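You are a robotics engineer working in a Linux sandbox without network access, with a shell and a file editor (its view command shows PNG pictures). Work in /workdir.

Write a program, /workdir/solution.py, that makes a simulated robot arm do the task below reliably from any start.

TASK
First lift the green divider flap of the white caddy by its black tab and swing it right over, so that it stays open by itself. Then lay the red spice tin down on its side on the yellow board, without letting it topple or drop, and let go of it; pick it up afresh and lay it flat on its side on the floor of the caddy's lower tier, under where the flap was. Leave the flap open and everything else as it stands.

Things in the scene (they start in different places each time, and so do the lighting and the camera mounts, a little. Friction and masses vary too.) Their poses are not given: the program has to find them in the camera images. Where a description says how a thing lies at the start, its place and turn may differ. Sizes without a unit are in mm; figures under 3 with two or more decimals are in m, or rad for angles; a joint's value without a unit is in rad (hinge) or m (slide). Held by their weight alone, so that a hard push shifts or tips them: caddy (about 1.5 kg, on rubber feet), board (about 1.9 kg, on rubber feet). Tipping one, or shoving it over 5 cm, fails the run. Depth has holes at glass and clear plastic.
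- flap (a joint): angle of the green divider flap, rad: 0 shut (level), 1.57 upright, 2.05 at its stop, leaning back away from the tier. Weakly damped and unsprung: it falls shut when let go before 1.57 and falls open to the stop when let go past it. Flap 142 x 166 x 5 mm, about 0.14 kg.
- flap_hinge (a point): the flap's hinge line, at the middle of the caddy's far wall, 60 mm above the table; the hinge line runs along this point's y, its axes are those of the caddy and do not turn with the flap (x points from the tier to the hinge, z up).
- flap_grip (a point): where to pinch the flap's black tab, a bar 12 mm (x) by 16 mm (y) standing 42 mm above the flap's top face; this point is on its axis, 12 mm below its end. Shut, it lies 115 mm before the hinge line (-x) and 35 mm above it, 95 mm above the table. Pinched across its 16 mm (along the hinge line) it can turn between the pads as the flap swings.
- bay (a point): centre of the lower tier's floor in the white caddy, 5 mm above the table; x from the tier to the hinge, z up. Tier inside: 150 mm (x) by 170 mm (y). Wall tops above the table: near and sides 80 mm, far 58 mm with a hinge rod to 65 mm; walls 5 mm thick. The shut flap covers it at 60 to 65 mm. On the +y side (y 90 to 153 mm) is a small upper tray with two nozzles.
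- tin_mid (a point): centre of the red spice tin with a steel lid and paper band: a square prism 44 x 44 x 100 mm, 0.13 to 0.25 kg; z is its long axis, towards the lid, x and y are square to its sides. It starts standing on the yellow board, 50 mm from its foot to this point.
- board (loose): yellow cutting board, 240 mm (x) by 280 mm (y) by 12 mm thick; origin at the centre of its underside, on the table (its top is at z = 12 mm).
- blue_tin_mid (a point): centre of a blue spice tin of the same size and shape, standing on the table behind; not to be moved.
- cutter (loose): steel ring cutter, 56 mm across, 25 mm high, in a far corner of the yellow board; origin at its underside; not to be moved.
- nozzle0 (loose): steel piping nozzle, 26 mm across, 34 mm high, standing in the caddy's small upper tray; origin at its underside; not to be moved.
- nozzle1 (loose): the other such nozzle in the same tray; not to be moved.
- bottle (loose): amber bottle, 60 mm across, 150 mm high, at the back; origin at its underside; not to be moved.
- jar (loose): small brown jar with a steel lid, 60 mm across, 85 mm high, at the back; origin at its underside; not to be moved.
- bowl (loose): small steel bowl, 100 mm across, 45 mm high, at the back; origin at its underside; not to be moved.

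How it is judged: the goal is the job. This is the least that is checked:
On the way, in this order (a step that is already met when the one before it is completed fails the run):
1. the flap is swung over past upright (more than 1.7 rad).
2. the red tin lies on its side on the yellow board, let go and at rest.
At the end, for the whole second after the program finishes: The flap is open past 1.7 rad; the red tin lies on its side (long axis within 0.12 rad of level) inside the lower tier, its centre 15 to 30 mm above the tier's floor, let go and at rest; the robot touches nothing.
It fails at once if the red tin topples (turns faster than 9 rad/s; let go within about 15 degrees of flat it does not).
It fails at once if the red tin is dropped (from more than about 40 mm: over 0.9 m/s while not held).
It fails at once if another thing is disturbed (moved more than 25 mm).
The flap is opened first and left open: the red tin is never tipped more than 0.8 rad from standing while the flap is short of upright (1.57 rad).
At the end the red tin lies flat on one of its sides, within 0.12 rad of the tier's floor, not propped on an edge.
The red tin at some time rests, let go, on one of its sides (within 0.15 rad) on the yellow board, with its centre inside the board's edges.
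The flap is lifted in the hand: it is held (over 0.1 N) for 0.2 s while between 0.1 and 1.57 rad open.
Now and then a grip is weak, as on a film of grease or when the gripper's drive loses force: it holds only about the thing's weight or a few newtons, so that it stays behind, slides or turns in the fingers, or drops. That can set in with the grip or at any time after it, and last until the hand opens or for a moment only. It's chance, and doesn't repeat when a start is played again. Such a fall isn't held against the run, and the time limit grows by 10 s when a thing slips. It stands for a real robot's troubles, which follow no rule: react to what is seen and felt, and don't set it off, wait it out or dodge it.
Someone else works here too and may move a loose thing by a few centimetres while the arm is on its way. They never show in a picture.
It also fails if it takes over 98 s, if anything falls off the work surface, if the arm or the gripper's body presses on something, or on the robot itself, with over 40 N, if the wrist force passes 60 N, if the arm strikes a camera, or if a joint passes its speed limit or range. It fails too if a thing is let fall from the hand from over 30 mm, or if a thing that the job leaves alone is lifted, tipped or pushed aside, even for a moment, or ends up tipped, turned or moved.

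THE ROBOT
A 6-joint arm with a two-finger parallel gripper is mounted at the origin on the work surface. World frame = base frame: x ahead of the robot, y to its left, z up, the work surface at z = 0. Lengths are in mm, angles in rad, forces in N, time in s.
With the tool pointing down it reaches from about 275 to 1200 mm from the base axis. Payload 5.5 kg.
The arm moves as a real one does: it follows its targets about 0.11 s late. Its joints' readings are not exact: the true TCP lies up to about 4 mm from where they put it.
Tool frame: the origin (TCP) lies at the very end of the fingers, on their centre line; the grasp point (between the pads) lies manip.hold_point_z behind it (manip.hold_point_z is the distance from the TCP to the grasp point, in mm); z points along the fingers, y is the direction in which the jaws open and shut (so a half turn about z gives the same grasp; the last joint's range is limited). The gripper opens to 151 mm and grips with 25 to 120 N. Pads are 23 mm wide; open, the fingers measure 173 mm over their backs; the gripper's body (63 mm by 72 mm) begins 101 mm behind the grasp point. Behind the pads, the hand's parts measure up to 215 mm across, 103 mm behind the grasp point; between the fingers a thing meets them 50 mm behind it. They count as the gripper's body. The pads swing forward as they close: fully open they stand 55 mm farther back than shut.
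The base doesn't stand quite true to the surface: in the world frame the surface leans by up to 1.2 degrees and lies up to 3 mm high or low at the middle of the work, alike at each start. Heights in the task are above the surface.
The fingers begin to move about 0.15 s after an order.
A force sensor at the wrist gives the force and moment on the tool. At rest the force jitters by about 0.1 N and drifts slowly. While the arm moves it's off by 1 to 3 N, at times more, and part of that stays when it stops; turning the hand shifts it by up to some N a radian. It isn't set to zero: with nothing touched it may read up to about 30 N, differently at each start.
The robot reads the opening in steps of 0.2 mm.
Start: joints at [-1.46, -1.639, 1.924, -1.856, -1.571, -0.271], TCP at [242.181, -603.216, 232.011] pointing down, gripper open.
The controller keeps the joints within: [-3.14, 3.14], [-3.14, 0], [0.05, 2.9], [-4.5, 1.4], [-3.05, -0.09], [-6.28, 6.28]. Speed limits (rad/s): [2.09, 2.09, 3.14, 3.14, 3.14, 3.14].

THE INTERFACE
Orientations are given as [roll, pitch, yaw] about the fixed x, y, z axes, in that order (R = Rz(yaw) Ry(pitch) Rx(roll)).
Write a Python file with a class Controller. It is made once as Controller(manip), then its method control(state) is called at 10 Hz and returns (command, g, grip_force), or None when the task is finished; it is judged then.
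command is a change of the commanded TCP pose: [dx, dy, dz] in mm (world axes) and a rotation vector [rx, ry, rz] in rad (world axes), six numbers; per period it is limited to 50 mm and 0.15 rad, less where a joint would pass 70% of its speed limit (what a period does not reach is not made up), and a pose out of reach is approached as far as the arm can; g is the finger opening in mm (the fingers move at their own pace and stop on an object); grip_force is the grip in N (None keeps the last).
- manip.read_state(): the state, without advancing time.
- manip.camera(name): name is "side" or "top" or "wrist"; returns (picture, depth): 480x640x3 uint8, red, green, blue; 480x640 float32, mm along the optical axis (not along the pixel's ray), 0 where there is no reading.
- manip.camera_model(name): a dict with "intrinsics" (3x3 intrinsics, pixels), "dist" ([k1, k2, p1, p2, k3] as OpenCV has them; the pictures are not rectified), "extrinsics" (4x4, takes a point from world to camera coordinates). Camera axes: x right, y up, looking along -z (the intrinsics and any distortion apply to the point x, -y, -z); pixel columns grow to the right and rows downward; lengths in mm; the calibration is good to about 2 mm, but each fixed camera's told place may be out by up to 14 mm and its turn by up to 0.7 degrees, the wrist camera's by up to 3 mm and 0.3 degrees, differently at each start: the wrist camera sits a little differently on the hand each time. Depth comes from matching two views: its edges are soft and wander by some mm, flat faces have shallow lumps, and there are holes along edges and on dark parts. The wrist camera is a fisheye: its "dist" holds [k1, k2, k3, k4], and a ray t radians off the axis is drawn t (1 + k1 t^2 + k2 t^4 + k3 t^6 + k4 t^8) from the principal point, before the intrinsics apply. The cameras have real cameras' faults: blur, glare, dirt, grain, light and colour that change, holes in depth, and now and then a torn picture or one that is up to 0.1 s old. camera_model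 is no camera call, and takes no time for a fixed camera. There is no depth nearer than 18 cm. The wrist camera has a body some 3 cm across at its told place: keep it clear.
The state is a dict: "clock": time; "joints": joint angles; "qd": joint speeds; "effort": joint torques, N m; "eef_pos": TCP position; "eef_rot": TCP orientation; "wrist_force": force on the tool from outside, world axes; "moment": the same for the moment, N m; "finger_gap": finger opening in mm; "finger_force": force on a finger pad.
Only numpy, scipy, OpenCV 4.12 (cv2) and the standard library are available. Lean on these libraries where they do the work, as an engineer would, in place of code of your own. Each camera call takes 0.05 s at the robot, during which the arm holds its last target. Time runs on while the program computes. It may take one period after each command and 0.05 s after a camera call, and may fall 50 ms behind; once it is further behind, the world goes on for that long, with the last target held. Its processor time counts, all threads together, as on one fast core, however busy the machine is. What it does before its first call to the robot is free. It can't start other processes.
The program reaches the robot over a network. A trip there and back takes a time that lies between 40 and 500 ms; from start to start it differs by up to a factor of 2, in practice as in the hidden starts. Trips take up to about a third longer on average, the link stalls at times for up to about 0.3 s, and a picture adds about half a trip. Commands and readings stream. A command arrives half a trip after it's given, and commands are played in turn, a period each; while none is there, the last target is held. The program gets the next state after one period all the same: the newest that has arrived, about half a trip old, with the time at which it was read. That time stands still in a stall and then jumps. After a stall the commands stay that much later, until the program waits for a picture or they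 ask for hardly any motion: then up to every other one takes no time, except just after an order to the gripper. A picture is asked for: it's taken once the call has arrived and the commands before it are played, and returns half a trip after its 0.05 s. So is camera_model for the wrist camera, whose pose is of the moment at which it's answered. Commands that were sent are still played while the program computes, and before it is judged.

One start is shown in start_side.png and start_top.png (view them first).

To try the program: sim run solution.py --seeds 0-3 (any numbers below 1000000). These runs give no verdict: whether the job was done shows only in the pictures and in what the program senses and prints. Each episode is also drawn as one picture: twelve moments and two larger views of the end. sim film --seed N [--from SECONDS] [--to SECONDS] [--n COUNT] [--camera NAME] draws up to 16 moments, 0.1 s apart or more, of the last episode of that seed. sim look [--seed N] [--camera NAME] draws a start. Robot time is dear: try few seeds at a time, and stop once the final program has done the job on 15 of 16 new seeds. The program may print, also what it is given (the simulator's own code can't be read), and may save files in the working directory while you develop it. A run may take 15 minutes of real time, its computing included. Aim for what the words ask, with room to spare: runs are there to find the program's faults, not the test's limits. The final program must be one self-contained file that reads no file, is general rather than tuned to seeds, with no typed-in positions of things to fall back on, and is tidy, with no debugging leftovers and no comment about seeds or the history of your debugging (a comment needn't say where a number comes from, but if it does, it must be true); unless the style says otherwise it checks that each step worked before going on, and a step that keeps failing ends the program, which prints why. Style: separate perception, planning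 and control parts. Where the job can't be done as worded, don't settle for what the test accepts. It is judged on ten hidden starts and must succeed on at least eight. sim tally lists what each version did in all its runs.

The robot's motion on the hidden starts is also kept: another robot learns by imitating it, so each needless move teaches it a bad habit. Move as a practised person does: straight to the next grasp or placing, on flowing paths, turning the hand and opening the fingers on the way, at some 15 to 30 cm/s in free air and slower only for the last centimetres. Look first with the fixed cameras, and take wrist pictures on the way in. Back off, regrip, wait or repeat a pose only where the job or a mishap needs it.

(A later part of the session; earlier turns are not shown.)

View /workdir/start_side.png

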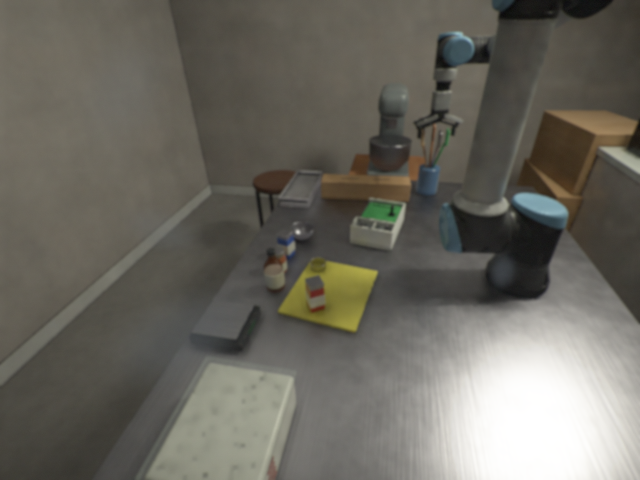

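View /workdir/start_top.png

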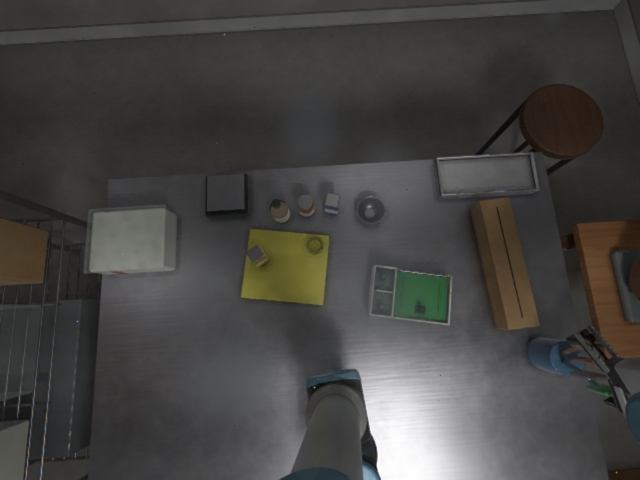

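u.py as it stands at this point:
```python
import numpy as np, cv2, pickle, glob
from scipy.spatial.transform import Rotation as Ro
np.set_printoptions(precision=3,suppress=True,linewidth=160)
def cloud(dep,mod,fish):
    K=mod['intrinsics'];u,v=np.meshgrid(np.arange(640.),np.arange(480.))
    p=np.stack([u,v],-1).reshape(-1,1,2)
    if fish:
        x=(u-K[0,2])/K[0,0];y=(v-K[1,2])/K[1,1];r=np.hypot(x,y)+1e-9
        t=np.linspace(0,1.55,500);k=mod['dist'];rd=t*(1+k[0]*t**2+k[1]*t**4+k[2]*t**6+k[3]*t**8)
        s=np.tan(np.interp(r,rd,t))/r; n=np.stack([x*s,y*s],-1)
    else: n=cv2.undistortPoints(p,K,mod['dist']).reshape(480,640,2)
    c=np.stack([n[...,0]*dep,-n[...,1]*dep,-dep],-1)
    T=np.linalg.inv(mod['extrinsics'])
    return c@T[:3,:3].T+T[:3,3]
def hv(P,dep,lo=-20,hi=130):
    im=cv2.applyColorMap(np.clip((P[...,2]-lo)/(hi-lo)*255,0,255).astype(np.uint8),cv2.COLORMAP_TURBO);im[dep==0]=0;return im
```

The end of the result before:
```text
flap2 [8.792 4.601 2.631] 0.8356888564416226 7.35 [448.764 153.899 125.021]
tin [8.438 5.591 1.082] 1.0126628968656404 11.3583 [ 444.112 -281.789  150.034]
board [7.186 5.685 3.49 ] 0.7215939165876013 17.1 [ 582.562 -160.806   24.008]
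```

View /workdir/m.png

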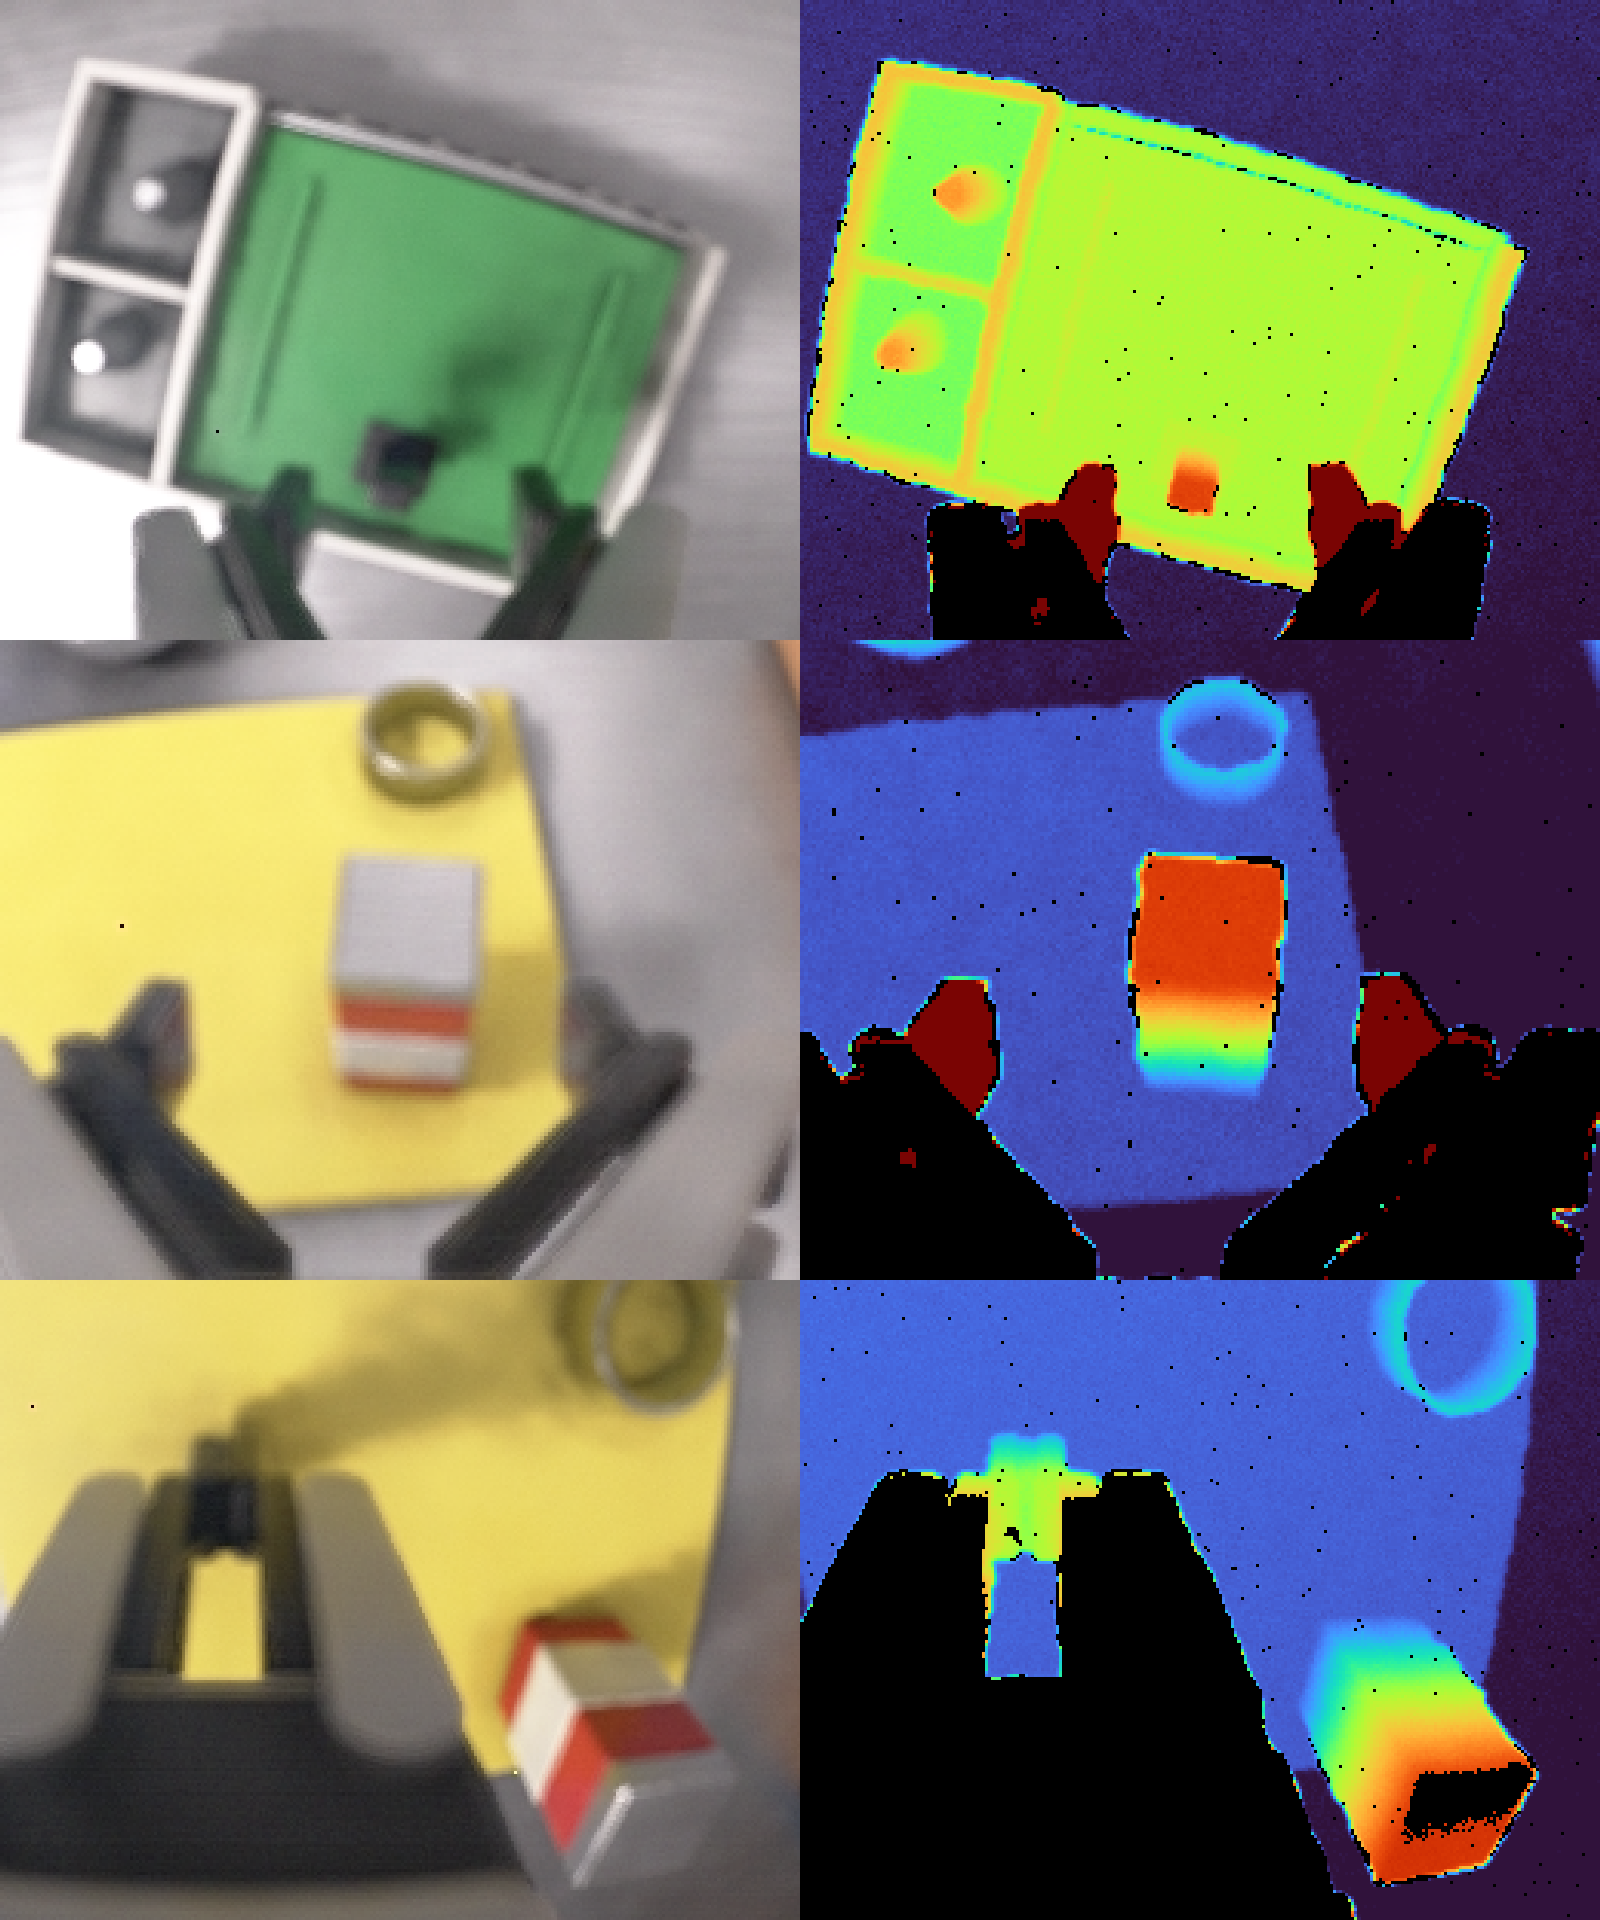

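```bash
cd /workdir; cat > v.py <<'E'
from u import *
def tool(st):
    T=np.eye(4);T[:3,:3]=Ro.from_euler('xyz',st['eef_rot']).as_matrix();T[:3,3]=st['eef_pos'];return T
def scat(Q,i,j,k,r,sc=5,kr=(-30,30)):
    im=np.full(((r[3]-r[2])*sc,(r[1]-r[0])*sc,3),255,np.uint8)
    for a in range(r[0],r[1],10): cv2.line(im,((a-r[0])*sc,0),((a-r[0])*sc,9999),(0,0,0) if a==0 else (215,215,215))
    for a in range(r[2],r[3],10): cv2.line(im,(0,(a-r[2])*sc),(9999,(a-r[2])*sc),(0,0,0) if a==0 else (215,215,215))
    c=cv2.applyColorMap(np.clip((Q[:,k]-kr[0])/(kr[1]-kr[0])*255,0,255).astype(np.uint8)[:,None],cv2.COLORMAP_TURBO)[:,0]
    for q,cc in zip(Q,c): cv2.circle(im,(int((q[i]-r[0])*sc),int((q[j]-r[2])*sc)),1,cc.tolist(),-1)
    return im
E
python3 -c "
from v import *
log,pics=pickle.load(open(glob.glob('data/p1*')[0],'rb'))
rows=[]
for k in ('flap','tin','tin2','board'):
    im,dep,mod,st=pics[k];P=cloud(dep,mod,1)[dep>0];T=tool(st);Q=(P-T[:3,3])@T[:3,:3]
    Q=Q[(Q[:,2]<10)&(abs(Q[:,0])<40)&(abs(Q[:,1])<70)]
    rows.append(np.hstack([scat(Q,1,2,0,(-70,70,-70,10)),scat(Q,0,2,1,(-40,40,-70,10)),scat(Q,1,0,2,(-70,70,-40,40),kr=(-60,0))]))
cv2.imwrite('m.png',np.vstack(rows))
"
```

View /workdir/m.png

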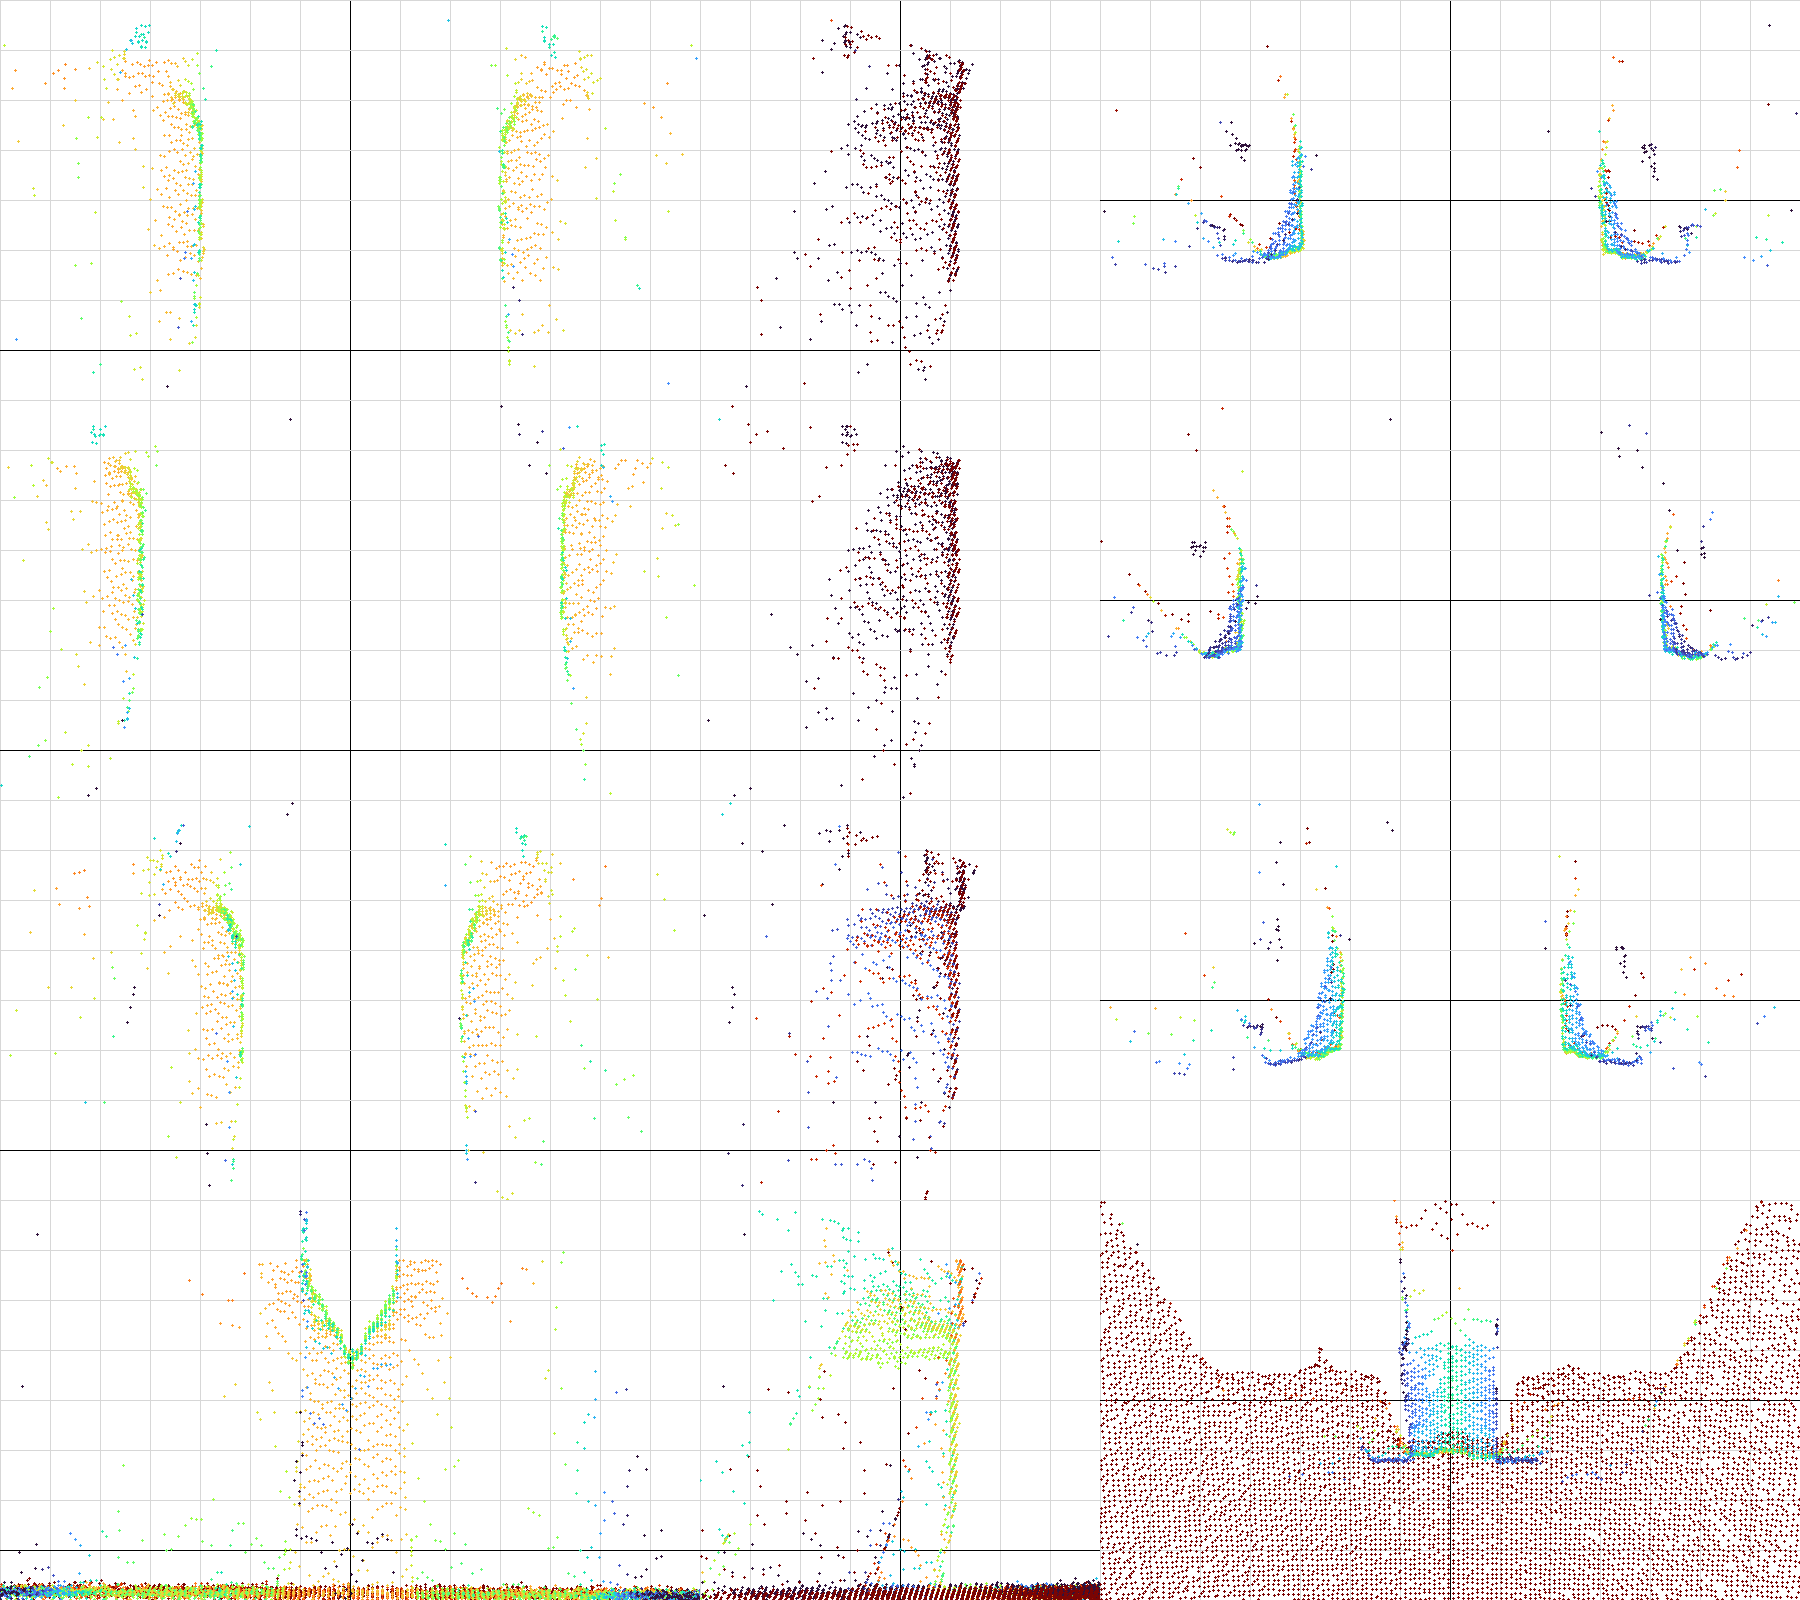

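```bash
cd /workdir; mkdir -p src; cat > src/a_head.py <<'E'
"""Open the caddy's flap, lay the red tin on the board, then stow it in the caddy.

Three parts: perception (pictures -> poses), planning (poses -> hand poses and
paths) and control (paths -> commands, checks and recovery).
Lengths are in mm, angles in rad, forces in N; poses are 4x4 matrices.
"""
from dataclasses import dataclass
from itertools import product

import cv2
import numpy as np
from scipy.ndimage import uniform_filter1d
from scipy.optimize import least_squares
from scipy.spatial import cKDTree
from scipy.spatial.transform import Rotation, Slerp

cv2.setNumThreads(1)

# ----------------------------------------------------------------------------
# Sizes and geometry helpers
# ----------------------------------------------------------------------------

TIN_HALF = np.array([22.0, 22.0, 50.0])
TIN_WIDTH = 44.0
BOARD_TOP = 12.0

# The caddy's frame lies on the table under the middle of the hinge line.
HINGE = np.array([0.0, 0.0, 60.0])
TAB_FROM_HINGE = np.array([-115.0, 0.0, 35.0])
TAB_WIDTH = 16.0
FLAP_LENGTH, FLAP_WIDTH, FLAP_TOP = 142.0, 166.0, 65.0
FLAP_OPEN, FLAP_STOP = 1.7, 2.05
BAY = np.array([-77.5, 0.0, 5.0])
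BAY_HALF = np.array([75.0, 85.0])
RIM_TOP = 80.0
RIM_LINES = np.array([           # centre lines of the full-height walls
    [[-155, -87.5], [-155, 155.5]], [[-155, -87.5], [0, -87.5]],
    [[-155, 87.5], [0, 87.5]], [[-155, 155.5], [0, 155.5]],
    [[0, 87.5], [0, 155.5]], [[-77.5, 87.5], [-77.5, 155.5]]])

PAD_HALF_WIDTH, PAD_LENGTH = 11.5, 36.0
FINGER_LINK = 80.0


class Failure(Exception):
    """A step that cannot be completed; its text says why."""


def pose(position=(0, 0, 0), rotvec=(0, 0, 0)):
    result = np.eye(4)
    result[:3, :3] = cv2.Rodrigues(np.array(rotvec, float))[0]
    result[:3, 3] = position
    return result


def inverse(frame):
    return np.linalg.inv(frame)


def to_world(frame, points):
    return points @ frame[:3, :3].T + frame[:3, 3]


def to_local(frame, points):
    return (points - frame[:3, 3]) @ frame[:3, :3]


def shifted(frame, offset):
    """The pose moved along the world's axes."""
    return pose(offset) @ frame


def distance(a, b):
    return np.linalg.norm(a[:3, 3] - b[:3, 3])


def turn(a, b):
    return np.arccos(np.clip((np.sum(a[:3, :3] * b[:3, :3]) - 1) / 2, -1, 1))


def heading(vector):
    return np.arctan2(vector[1], vector[0])


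def grid(*axes):
    return np.stack(np.meshgrid(*axes, indexing="ij"), -1).reshape(-1, len(axes)).astype(float)


def thin(points, count):
    return points[::max(1, len(points) // count)]


def pad_setback(gap):
    """How far the pads stand behind their shut position at this opening."""
    return FINGER_LINK - np.sqrt(FINGER_LINK ** 2 - min(gap / 2, 76.0) ** 2)


def tin_reach(tin, direction):
    """How far the tin extends from its centre along a unit direction."""
    return np.abs(direction @ tin[:3, :3]) @ TIN_HALF


E
cat > src/b_perc.py <<'E'
# ----------------------------------------------------------------------------
# Perception
# ----------------------------------------------------------------------------

HUES = {"green": (45, 90, 45), "yellow": (16, 38, 45), "red": (-10, 9, 100), "blue": (100, 130, 110)}


class Lens:
    """A camera's projection; camera axes are x right, y up, looking along -z."""

    def __init__(self, model, fisheye):
        matrix, dist = np.array(model["intrinsics"], float), np.array(model["dist"], float)
        self.matrix, self.dist, self.fisheye = matrix, dist, fisheye
        u, v = np.meshgrid(np.arange(640.0), np.arange(480.0))
        x, y = (u - matrix[0, 2]) / matrix[0, 0], (v - matrix[1, 2]) / matrix[1, 1]
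        if fisheye:
            angle = np.linspace(0, 1.45, 400)
            drawn = angle * np.polyval(np.r_[dist[3::-1], 1.0], angle ** 2)
            radius = np.hypot(x, y) + 1e-9
            scale = np.tan(np.interp(radius, drawn, angle)) / radius
            x, y = x * scale, y * scale
        elif dist.any():
            pixels = np.stack([u, v], -1).reshape(-1, 1, 2)
            x, y = cv2.undistortPoints(pixels, matrix, dist).reshape(480, 640, 2).transpose(2, 0, 1)
        self.rays = np.stack([x, -y, -np.ones_like(x)], -1).astype(np.float32)

    def pixels(self, points):
        """Rows and columns at which points in camera coordinates are drawn."""
        project = cv2.fisheye.projectPoints if self.fisheye else cv2.projectPoints
        flipped = (points * [1, -1, -1]).reshape(-1, 1, 3)
        uv = project(flipped, np.zeros(3), np.zeros(3), self.matrix, self.dist)[0].reshape(-1, 2)
        uv = np.clip(np.round(uv), 0, [639, 479]).astype(int)
        return uv[:, 1], uv[:, 0]


class Table:
    """The work surface as one picture shows it: z = a x + b y + c."""

    def __init__(self, points):
        points = thin(points, 3000)
        if len(points) < 200:
            raise Failure("the camera does not show the table")
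        terms = np.c_[points[:, :2], np.ones(len(points))]
        self.plane = np.array([0, 0, np.median(points[:, 2])])
        for band in (16, 10, 6, 4, 3):
            near = np.abs(terms @ self.plane - points[:, 2]) < band
            self.plane = np.linalg.lstsq(terms[near], points[near, 2], rcond=None)[0]
        self.up = np.r_[-self.plane[:2], 1.0] / np.linalg.norm(np.r_[self.plane[:2], 1.0])

    def height(self, points):
        return points[..., 2] - points[..., :2] @ self.plane[:2] - self.plane[2]

    def frame(self, xy, yaw=0.0, height=0.0):
        """A frame that stands square on the table."""
        z = self.plane @ [xy[0], xy[1], 1.0] + height
        return pose([xy[0], xy[1], z], np.cross([0, 0, 1.0], self.up)) @ pose(rotvec=[0, 0, yaw])


class View:
    """One picture as a coloured cloud of the work area, without the fingers."""

    def __init__(self, picture, depth, lens, camera, hand=None, gap=0.0):
        self.depth, self.lens, self.camera, self.hand = depth, lens, camera, hand
        kernel = np.ones((3, 3), np.uint8)
        step = cv2.dilate(depth, kernel) - cv2.erode(np.where(depth > 0, depth, np.float32(1e5)), kernel)
        index = np.flatnonzero((depth > 0) & (step < 0.045 * depth))
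        seen = lens.rays.reshape(-1, 3)[index] * depth.reshape(-1, 1)[index]
        points = to_world(camera.astype(np.float32), seen)
        x, y, z = points.T
        keep = (x > 200) & (x < 1000) & (np.abs(y) < 620) & (x * x + y * y > 270 ** 2) & (z > -45) & (z < 260)
        if hand is not None:
            x, y, z = to_local(hand.astype(np.float32), points).T
            beside = (np.abs(y) > gap / 2 - 2) & (np.abs(y) < gap / 2 + 45)
            keep &= ~(beside & (np.abs(x) < 22) & (z < 3 - pad_setback(gap)))
        self.points = points[keep]
        hsv = cv2.cvtColor(cv2.blur(picture, (3, 3)), cv2.COLOR_RGB2HSV)
        self.hsv = hsv.reshape(-1, 3)[index[keep]].astype(np.int16)
        self.table = Table(self.points[(self.points[:, 2] < 45) & ~self.coloured("yellow")])
        self.height = self.table.height(self.points)

    def coloured(self, name):
        low, high, saturation = HUES[name]
        hue, sat, value = self.hsv.T
        return ((hue - low) % 180 <= high - low) & (sat > saturation) & (value > 20)

    def between(self, low, high):
        return (self.height > low) & (self.height < high)

    def sees_through(self, points):
        """Which of these world points the camera looks past, so that nothing can be there."""
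        local = to_local(self.camera, points)
        return self.depth[self.lens.pixels(local)] > -local[:, 2] + 8


def clusters(view, mask, cell=5.0):
    """Indices of the masked points, grouped by touching footprints, the widest first."""
    index = np.flatnonzero(mask)
    if not len(index):
        return []
    cells = np.floor(view.points[index, :2] / cell).astype(int)
    cells -= cells.min(0)
    occupied = np.zeros(cells.max(0) + 1, np.uint8)
    occupied[cells[:, 0], cells[:, 1]] = 1
    _, labels, stats, _ = cv2.connectedComponentsWithStats(occupied)
    labels, areas = labels[cells[:, 0], cells[:, 1]], stats[1:, cv2.CC_STAT_AREA]
    return [index[labels == i + 1] for i in np.argsort(-areas) if areas[i] >= 8]


def rectangle(points):
    """Centre, (long, short) sides and the long side's heading of the enclosing rectangle."""
    centre, sides, angle = cv2.minAreaRect(points[:, :2].astype(np.float32))
    yaw = np.radians(angle) + (np.pi / 2 if sides[1] > sides[0] else 0)
    return np.array(centre), (max(sides), min(sides)), yaw


def mount_error(depth, lens, mount, gap):
    """The shift of the wrist camera, in tool axes, that puts the seen pads where they are."""
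    points = to_world(mount, (lens.rays * depth[..., None])[depth > 0])
    points[:, 2] += pad_setback(gap)
    x, y, z = points.T
    points = points[(np.abs(x) < 17) & (np.abs(np.abs(y) - gap / 2 - 2) < 7) & (z > -46) & (z < -8)]
    if min(np.sum(points[:, 1] > 0), np.sum(points[:, 1] < 0)) < 40:
        return np.zeros(3)

    def misfit(shift):
        x, y, z = (points + shift).T
        inner = gap / 2 - np.abs(y)
        shoulder = (1.5 * inner - z - PAD_LENGTH) / np.hypot(1.5, 1)
        return np.r_[np.max([inner, x - PAD_HALF_WIDTH, shoulder], axis=0), 0.3 * shift]

    return np.clip(least_squares(misfit, np.zeros(3), loss="soft_l1", f_scale=0.5, max_nfev=20).x, -4.5, 4.5)


def sight_caddy(view):
    """Rough frame of the caddy from its shut flap, or None."""
    found = clusters(view, view.coloured("green") & view.between(45, 85), cell=8.0)
    if not found:
        return None
    centre, sides, yaw = rectangle(view.points[found[0]])
    if sides[0] < 0.75 * FLAP_WIDTH or sides[1] < 0.7 * FLAP_LENGTH:
        return None
    to_hinge = np.array([np.sin(yaw), -np.cos(yaw)])
    to_hinge *= np.sign(to_hinge @ centre)      # the hinge is on the far wall
    return view.table.frame(centre - BAY[0] * to_hinge, heading(to_hinge))


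def rim_distance(xy):
    """Distance from points in the caddy's frame to the nearest wall's centre line."""
    xy = xy[..., None, :]
    return np.linalg.norm(xy - np.clip(xy, RIM_LINES[:, 0], RIM_LINES[:, 1]), axis=-1).min(-1)


RIM_MAP = np.minimum(rim_distance(grid(np.arange(-300, 150, 2), np.arange(-250, 300, 2))), 8).reshape(225, 275)


def locate_caddy(view, guess):
    """The caddy's frame from the tops of its walls, searched for around a guess; or None."""
    guess = view.table.frame(guess[:2, 3], heading(guess[:, 0]))
    rim = view.points[view.between(RIM_TOP - 6, RIM_TOP + 4) & ~view.coloured("green")]
    rim = to_local(guess, rim) - BAY
    rim = thin(rim[(np.abs(rim[:, 0]) < 135) & (rim[:, 1] > -145) & (rim[:, 1] < 215)], 500)
    if len(rim) < 100:
        return None

    def placed(x, y, yaw):
        return to_world(pose(BAY + [x, y, 0], [0, 0, yaw]), rim)[:, :2]

    shifts, starts = grid(np.arange(-55, 56, 5), np.arange(-55, 56, 5)), []
    for yaw in np.linspace(-0.24, 0.24, 9):
        cells = (thin(placed(0, 0, yaw), 100) + shifts[:, None] + [300, 250]) / 2
        cells = np.clip(cells, 0, np.array(RIM_MAP.shape) - 1).astype(int)
        cost = RIM_MAP[cells[..., 0], cells[..., 1]].mean(1)
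        starts.append((cost.min(), *shifts[cost.argmin()], yaw))
    fit = least_squares(lambda p: rim_distance(placed(*p)), min(starts)[1:], loss="cauchy",
                        f_scale=3.0, x_scale=[1, 1, 0.01], max_nfev=20)
    if np.mean(fit.fun < 5) < 0.55:
        return None
    return guess @ pose(BAY) @ inverse(pose(BAY + [*fit.x[:2], 0], [0, 0, fit.x[2]]))


def flap_angle(view, caddy):
    """The flap's angle, or None if too little of it is in sight."""
    x, y, z = (to_local(caddy, view.points[view.coloured("green")]) - HINGE).T
    on_flap = (np.abs(y) < FLAP_WIDTH / 2) & (np.abs(np.hypot(x, z) - 105) < 40) & (z > -10)
    return np.median(np.arctan2(z, -x)[on_flap]) if on_flap.sum() > 100 else None


def on_caddy(points, caddy, margin):
    """Which points lie over the caddy or under the reach of its open flap."""
    x, y, z = to_local(caddy, points).T
    body = (x > -157.5 - margin) & (x < 2.5 + margin) & (y > -90 - margin) & (y < 158 + margin)
    flap = (x > 0) & (x < 100 + margin) & (np.abs(y) < 83 + margin) & (z > 40 + 0.8 * x)
    return body | flap


def in_bay(points, caddy, margin=0.0):
    return np.all(np.abs((to_local(caddy, points) - BAY)[..., :2]) < BAY_HALF - margin, axis=-1)


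def sight_board(view):
    """Convex outline (x, y) of what is seen of the board, or None."""
    found = clusters(view, view.coloured("yellow") & view.between(5, 20), cell=8.0)
    if not found:
        return None
    outline = cv2.convexHull(view.points[found[0], :2].astype(np.float32))[:, 0]
    return outline if cv2.contourArea(outline) > 25000 else None


def inside(outline, point):
    """How far a point lies inside an outline (negative: outside)."""
    return cv2.pointPolygonTest(outline.astype(np.float32), (float(point[0]), float(point[1])), True)


def sight_standing_tin(view, board):
    """Rough pose of the tin that stands on the board, from its lid; or None."""
    lid = BOARD_TOP + 2 * TIN_HALF[2]
    found = []
    for index in clusters(view, view.between(lid - 16, lid + 12)):
        centre, sides, yaw = rectangle(view.points[index])
        if 25 < sides[0] < 70 and inside(board, centre) > -10:
            found.append((inside(board, centre), view.table.frame(centre, yaw, lid - TIN_HALF[2])))
    return max(found, key=lambda item: item[0])[1] if found else None


def box_distance(local):
    """Signed distance from points in the tin's frame to its surface."""
    beyond = np.abs(local) - TIN_HALF
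    return np.linalg.norm(np.maximum(beyond, 0), axis=1) + np.minimum(beyond.max(1), 0)


TIN_CORE = grid([-17, 0, 17], [-17, 0, 17], np.linspace(-45, 45, 7))


def fit_tin(view, points, starts, free=range(6)):
    """Best pose of the tin's box on the points, and its score (1 is a perfect fit).

    `free` lists the degrees of freedom: shifts along, then turns about, the tin's axes.
    """
    points = thin(points, 300).astype(float)
    basis = np.diag([1, 1, 1, 0.02, 0.02, 0.02])[:, list(free)]
    best, best_score = None, -np.inf
    for start in starts:
        def moved(p):
            return start @ pose(*np.split(basis @ p, 2))

        def misfit(p):
            return np.r_[box_distance(to_local(moved(p), points)), 0.05 * p]

        tin = moved(least_squares(misfit, np.zeros(basis.shape[1]), loss="soft_l1", max_nfev=15).x)
        score = (np.mean(np.abs(box_distance(to_local(tin, points))) < 2.5)
                 - 2 * np.mean(view.sees_through(to_world(tin, TIN_CORE))))
        if score > best_score:
            best, best_score = tin, score
        if score > 0.9:
            break
    return best, best_score


def resting_starts(view, index):
    """Poses, standing and lying, that a tin with this cluster's top face could have."""
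    top = np.percentile(view.height[index], 95)
    centre, _, yaw = rectangle(view.points[index[view.height[index] > top - 6]])
    middle, _, axis = rectangle(view.points[index])
    standing = [view.table.frame(centre, yaw + extra, top - TIN_HALF[2]) for extra in (0, np.pi / 4)]
    lying = [view.table.frame(middle, axis, top - TIN_HALF[0] - 45 * abs(tilt))
             @ pose(rotvec=[0, np.pi / 2 + tilt, 0]) for tilt in (0, 0.5, -0.5)]
    return standing + lying if top > 90 else lying


def locate_tin(view, near, caddy):
    """Pose of the loose red tin, which is expected close to the point `near`; or None."""
    mask = view.between(40, 190) & ~view.coloured("green")
    raised = view.points[mask]
    mask[mask] = ~on_caddy(raised, caddy, 5) | in_bay(raised, caddy, 5) | (
        (view.height[mask] > RIM_TOP + 15) & (to_local(caddy, raised)[:, 0] < 0))
    red, blue = view.coloured("red"), view.coloured("blue")
    candidates = []
    for index in clusters(view, mask, cell=4.0):
        centre, sides, _ = rectangle(view.points[index])
        away, is_red = np.linalg.norm(centre - near[:2]), red[index].mean() > 0.04
        if 30 < sides[0] < 170 and blue[index].mean() < 0.04 and away < (400 if is_red else 60):
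            candidates.append((away - 60 * is_red, index))
    for _, index in sorted(candidates, key=lambda item: item[0])[:3]:
        tin, score = fit_tin(view, view.points[index], resting_starts(view, index))
        if score > 0.7:
            return tin
    return None


def locate_held_tin(view, expected, floor):
    """Pose of the tin between the pads, seen against things lower than `floor`; or None."""
    local = to_local(view.hand, view.points)
    between_pads = (np.abs(local[:, 1]) < TIN_HALF[1] - 4) & (np.linalg.norm(local - [0, 0, -20], axis=1) < 115)
    points = view.points[between_pads & (view.height > floor) & ~view.coloured("green")]
    if len(points) < 150:
        return None
    middle = to_local(expected, np.median(points, axis=0)) * [1, 0, 1]
    behind = to_local(expected, view.camera[:3, 3]) * [1, 0, 1]
    middle -= TIN_HALF[0] * behind / np.linalg.norm(behind)
    turned = [expected @ pose(middle, [0, angle, 0]) for angle in (0, 0.5, -0.5, 1.0, -1.0, 1.57)]
    tin, score = fit_tin(view, points, [expected] + turned, free=(0, 2, 4))
    return tin if score > 0.65 else None


def support_height(view, xy, nominal):
    """Height above the table of the flat support around a place."""
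    near = view.between(nominal - 4, nominal + 4) & (np.linalg.norm(view.points[:, :2] - xy, axis=1) < 70)
    return np.median(view.height[near]) if near.sum() > 200 else nominal


def clutter(view, mask, cell=10.0):
    """The masked points as upright columns of points, one to each occupied cell."""
    cells = np.floor(view.points[mask, :2] / cell).astype(int)
    _, first, which, count = np.unique(cells @ [1000, 1], return_index=True, return_inverse=True, return_counts=True)
    tops = np.zeros(len(first))
    np.maximum.at(tops, which, view.height[mask])
    columns = np.c_[(cells[first] + 0.5) * cell, tops][count >= 3]
    points = (columns[:, None] - np.arange(0, 260, 15)[:, None] * [0, 0, 1]).reshape(-1, 3)
    return points[points[:, 2] > 15]


@dataclass
class Scene:
    """What is known of the things on the table."""
    table: Table
    caddy: np.ndarray
    board: np.ndarray
    tin: np.ndarray
    around: np.ndarray              # points on the things beside the board and the caddy
    on_board: np.ndarray            # points on the things on the board, other than the tin
    flap: float = 0.0

    @classmethod
    def survey(cls, view):
        """The scene from a fixed camera's picture, or None if something is not found."""
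        caddy, board = sight_caddy(view), sight_board(view)
        tin = None if board is None else sight_standing_tin(view, board)
        if caddy is None or tin is None:
            return None
        others = (view.height > 28) & ~on_caddy(view.points, caddy, 18)
        others &= np.linalg.norm(view.points[:, :2] - tin[:2, 3], axis=1) > 45
        return cls(view.table, caddy, board, tin, clutter(view, others), np.zeros((0, 3)))

    def register(self, view, caddy):
        """Take out the fixed camera's error, using a wrist picture with the caddy located in it."""
        shifts = [(caddy - self.caddy)[:2, 3]]
        tin = locate_tin(view, self.tin[:3, 3], caddy)
        if tin is not None:
            shifts.append((tin - self.tin)[:2, 3])
        agree = np.linalg.norm(shifts[0] - shifts[-1]) < 18      # if not, one of them has been moved
        shift = np.mean(shifts, axis=0) if agree else min(shifts, key=np.linalg.norm)
        self.board, self.around = self.board + shift, self.around + np.r_[shift, 0]
        if tin is None:
            tin = view.table.frame(self.tin[:2, 3] + shift, heading(self.tin[:, 0]), BOARD_TOP + TIN_HALF[2])
        self.caddy = caddy
        self.note_tin(view, tin)

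    def note_tin(self, view, tin):
        """Record the tin's pose, and the board and what else is on it as this picture shows them."""
        self.table, self.tin = view.table, tin
        board = sight_board(view)
        if board is None:
            return
        stayed = min(inside(self.board, corner) for corner in board) > -10
        if not stayed or cv2.contourArea(board) > 0.9 * cv2.contourArea(self.board.astype(np.float32)):
            self.board = board
        low = view.between(BOARD_TOP + 10, BOARD_TOP + 32)
        low[low] = box_distance(to_local(tin, view.points[low])) > 12
        points = clutter(view, low)
        self.on_board = points[np.array([inside(self.board, p) > 0 for p in points], bool)]

    def tin_slope(self):
        """Angle of the tin's long axis to the table: 0 lying, pi/2 standing."""
        return np.arcsin(min(1.0, abs(self.tin[:3, 2] @ self.table.up)))

    def tin_lies_at(self, height):
        level = abs(self.table.height(self.tin[:3, 3]) - height - TIN_HALF[0]) < 5
        return level and np.max(np.abs(self.table.up @ self.tin[:3, :2])) > np.cos(0.1)

    def tin_lies_on_board(self):
        return self.tin_lies_at(BOARD_TOP) and inside(self.board, self.tin[:2, 3]) > 0

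    def tin_lies_in_bay(self):
        return self.tin_lies_at(BAY[2]) and in_bay(self.tin[:3, 3], self.caddy)


E
cat src/a_head.py src/b_perc.py > perc.py; cat > t0.py <<'E'
from v import *
import perc as S, os, time
for f in sorted(glob.glob('data/p0*'),key=os.path.getmtime):
    d=pickle.load(open(f,'rb'))
    for c in ('top','side'):
        im,dep,mod=d[c];t=time.process_time()
        v=S.View(im,dep,S.Lens(mod,False),np.linalg.inv(mod['extrinsics']));sc=S.Scene.survey(v);t=time.process_time()-t
        if sc is None: print(c,'none',S.sight_caddy(v) is None,S.sight_board(v) is None);continue
        a=sc.around;back=a[(a[:,0]>650)&(abs(a[:,1])<200)]
        print(c,'%.2f'%t,sc.caddy[:2,3],'%.2f'%S.heading(sc.caddy[:,0]),sc.tin[:2,3],'%.2f'%(S.heading(sc.tin[:,0])%1.571),np.array(S.rectangle(sc.board)[1]),len(a),back[:,2].max().round())
log,pics=pickle.load(open(glob.glob('data/p1*')[0],'rb'))
im,dep,mod,st=pics['top'];sc=S.Scene.survey(S.View(im,dep,S.Lens(mod,False),np.linalg.inv(mod['extrinsics'])))
for k in ('flap','flap2','tin','tin2'):
    im,dep,mod,st=pics[k];T=tool(st);mount=np.linalg.inv(T)@np.linalg.inv(mod['extrinsics']);L=S.Lens(mod,True)
    t=[time.process_time()]
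    e=S.mount_error(dep,L,mount,st['finger_gap']);t.append(time.process_time())
    v=S.View(im,dep,L,T@S.shifted(mount,e),T,st['finger_gap']);t.append(time.process_time())
    c=S.locate_caddy(v,sc.caddy);t.append(time.process_time())
    tin=S.locate_tin(v,sc.tin[:3,3],c);t.append(time.process_time())
    print(k,e,c[:3,3],S.heading(c[:,0]),S.flap_angle(v,c),tin[:3,3],tin[:3,2],S.heading(tin[:,0])%1.571,np.diff(t))
    if k=='flap2':
        Q=S.to_local(c,v.points);Q=Q[(Q[:,2]>55)]
        cv2.imwrite('m.png',np.hstack([scat(Q,0,1,2,(-170,20,-100,170),4,(55,110)),cv2.resize(scat(Q[abs(Q[:,1])<12],0,2,1,(-170,20,40,130),5),(950,1080))]))
E
OMP_NUM_THREADS=1 python3 t0.py
```

View /workdir/m.png

```text
top 0.04 [ 695.416 -124.428] 0.09 [599.75  329.985] 0.30 [288.977 248.087] 4467 153.0
side 0.05 [ 702.442 -155.05 ] 0.04 [608.575 306.801] 0.19 [294.311 247.397] 1768 151.0
top 0.02 [565.111 131.467] -0.30 [ 498.539 -284.904] 1.34 [284.444 246.418] 4674 153.0
side 0.05 [555.766 121.384] -0.30 [ 495.763 -274.312] 0.00 [318.892 251.972] 1728 152.0
top 0.02 [ 651.417 -218.075] 0.04 [508.759 276.992] 0.87 [287.02 245.29] 3997 154.0
side 0.04 [ 651.028 -215.729] 0.01 [509.783 291.02 ] 0.93 [293.17  248.968] 1585 148.0
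top 0.02 [663.74  163.988] -0.24 [ 427.721 -155.512] 1.46 [293.823 252.669] 4400 105.0
side 0.04 [668.365 163.37 ] -0.23 [ 436.883 -142.671] 1.25 [305.675 247.303] 2159 101.0
top 0.02 [534.857 164.098] -0.26 [ 404.101 -150.966] 1.16 [291.796 249.259] 4233 155.0
side none True False
top 0.02 [ 501.574 -251.966] -0.16 [528.482 173.143] 1.36 [285.811 242.595] 4368 156.0
side 0.05 [ 508.805 -269.872] -0.16 [528.585 170.58 ] 1.28 [295.879 248.252] 1851 152.0
top 0.02 [526.3  256.58] -0.08 [ 500.432 -138.938] 0.76 [287.792 246.96 ] 4173 155.0
side 0.05 [531.628 268.817] -0.07 [ 504.851 -115.866] 1.02 [301.596 249.843] 1979 137.0
top 0.02 [ 665.284 -150.731] -0.13 [424.55  202.842] 1.16 [291.424 251.632] 4170 158.0
side 0.05 [ 672.025 -155.637] -0.22 [432.268 210.812] 1.00 [293.131 250.167] 1953 151.0
top 0.02 [ 625.859 -161.16 ] -0.07 [560.144 197.062] 1.20 [286.827 247.393] 4753 153.0
side 0.05 [ 618.529 -163.955] -0.12 [545.597 201.245] 1.15 [296.125 247.629] 2013 146.0
top 0.02 [549.942 220.736] 0.16 [638.975 -64.553] 0.03 [287.855 246.668] 4204 160.0
side 0.04 [539.352 207.025] 0.18 [635.191 -63.902] 0.13 [304.581 243.479] 1559 151.0
top 0.02 [602.268 179.427] -0.21 [617.191 -73.577] 0.34 [285.189 246.231] 4246 155.0
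side 0.05 [605.376 184.107] -0.21 [618.867 -60.783] 0.19 [328.701 254.178] 2055 102.0
top none False False
side 0.05 [568.705 260.41 ] -0.26 [ 341.773 -316.225] 0.33 [328.721 256.435] 1986 153.0
flap [ 0.671 -0.426  2.354] [557.576 127.138   1.027] -0.28168695182015513 0.05547696835084466 [ 492.318 -290.486   60.42 ] [ 0.013 -0.012  1.   ] 1.5190283289296886 [0.016 0.018 0.027 0.013]
flap2 [ 0.74  -0.545  2.089] [557.492 126.77    1.304] -0.28463607792655 0.05578497099655916 [ 497.625 -290.954   60.729] [-0.02  -0.029  0.999] 1.4620386088543769 [0.012 0.018 0.028 0.013]
tin [ 0.862 -0.445  2.924] [552.85  125.976   0.313] -0.28677697060982027 0.058287281172175666 [ 491.882 -291.721   59.634] [-0.003  0.009  1.   ] 1.49276826517337 [0.015 0.015 0.027 0.013]
tin2 [ 0.74  -0.447  2.286] [554.242 125.376   2.51 ] -0.2890775668189671 0.058061497108079924 [ 490.798 -288.789   61.16 ] [-0.009 -0.006  1.   ] 0.002623756795444354 [0.014 0.016 0.023 0.016]
```

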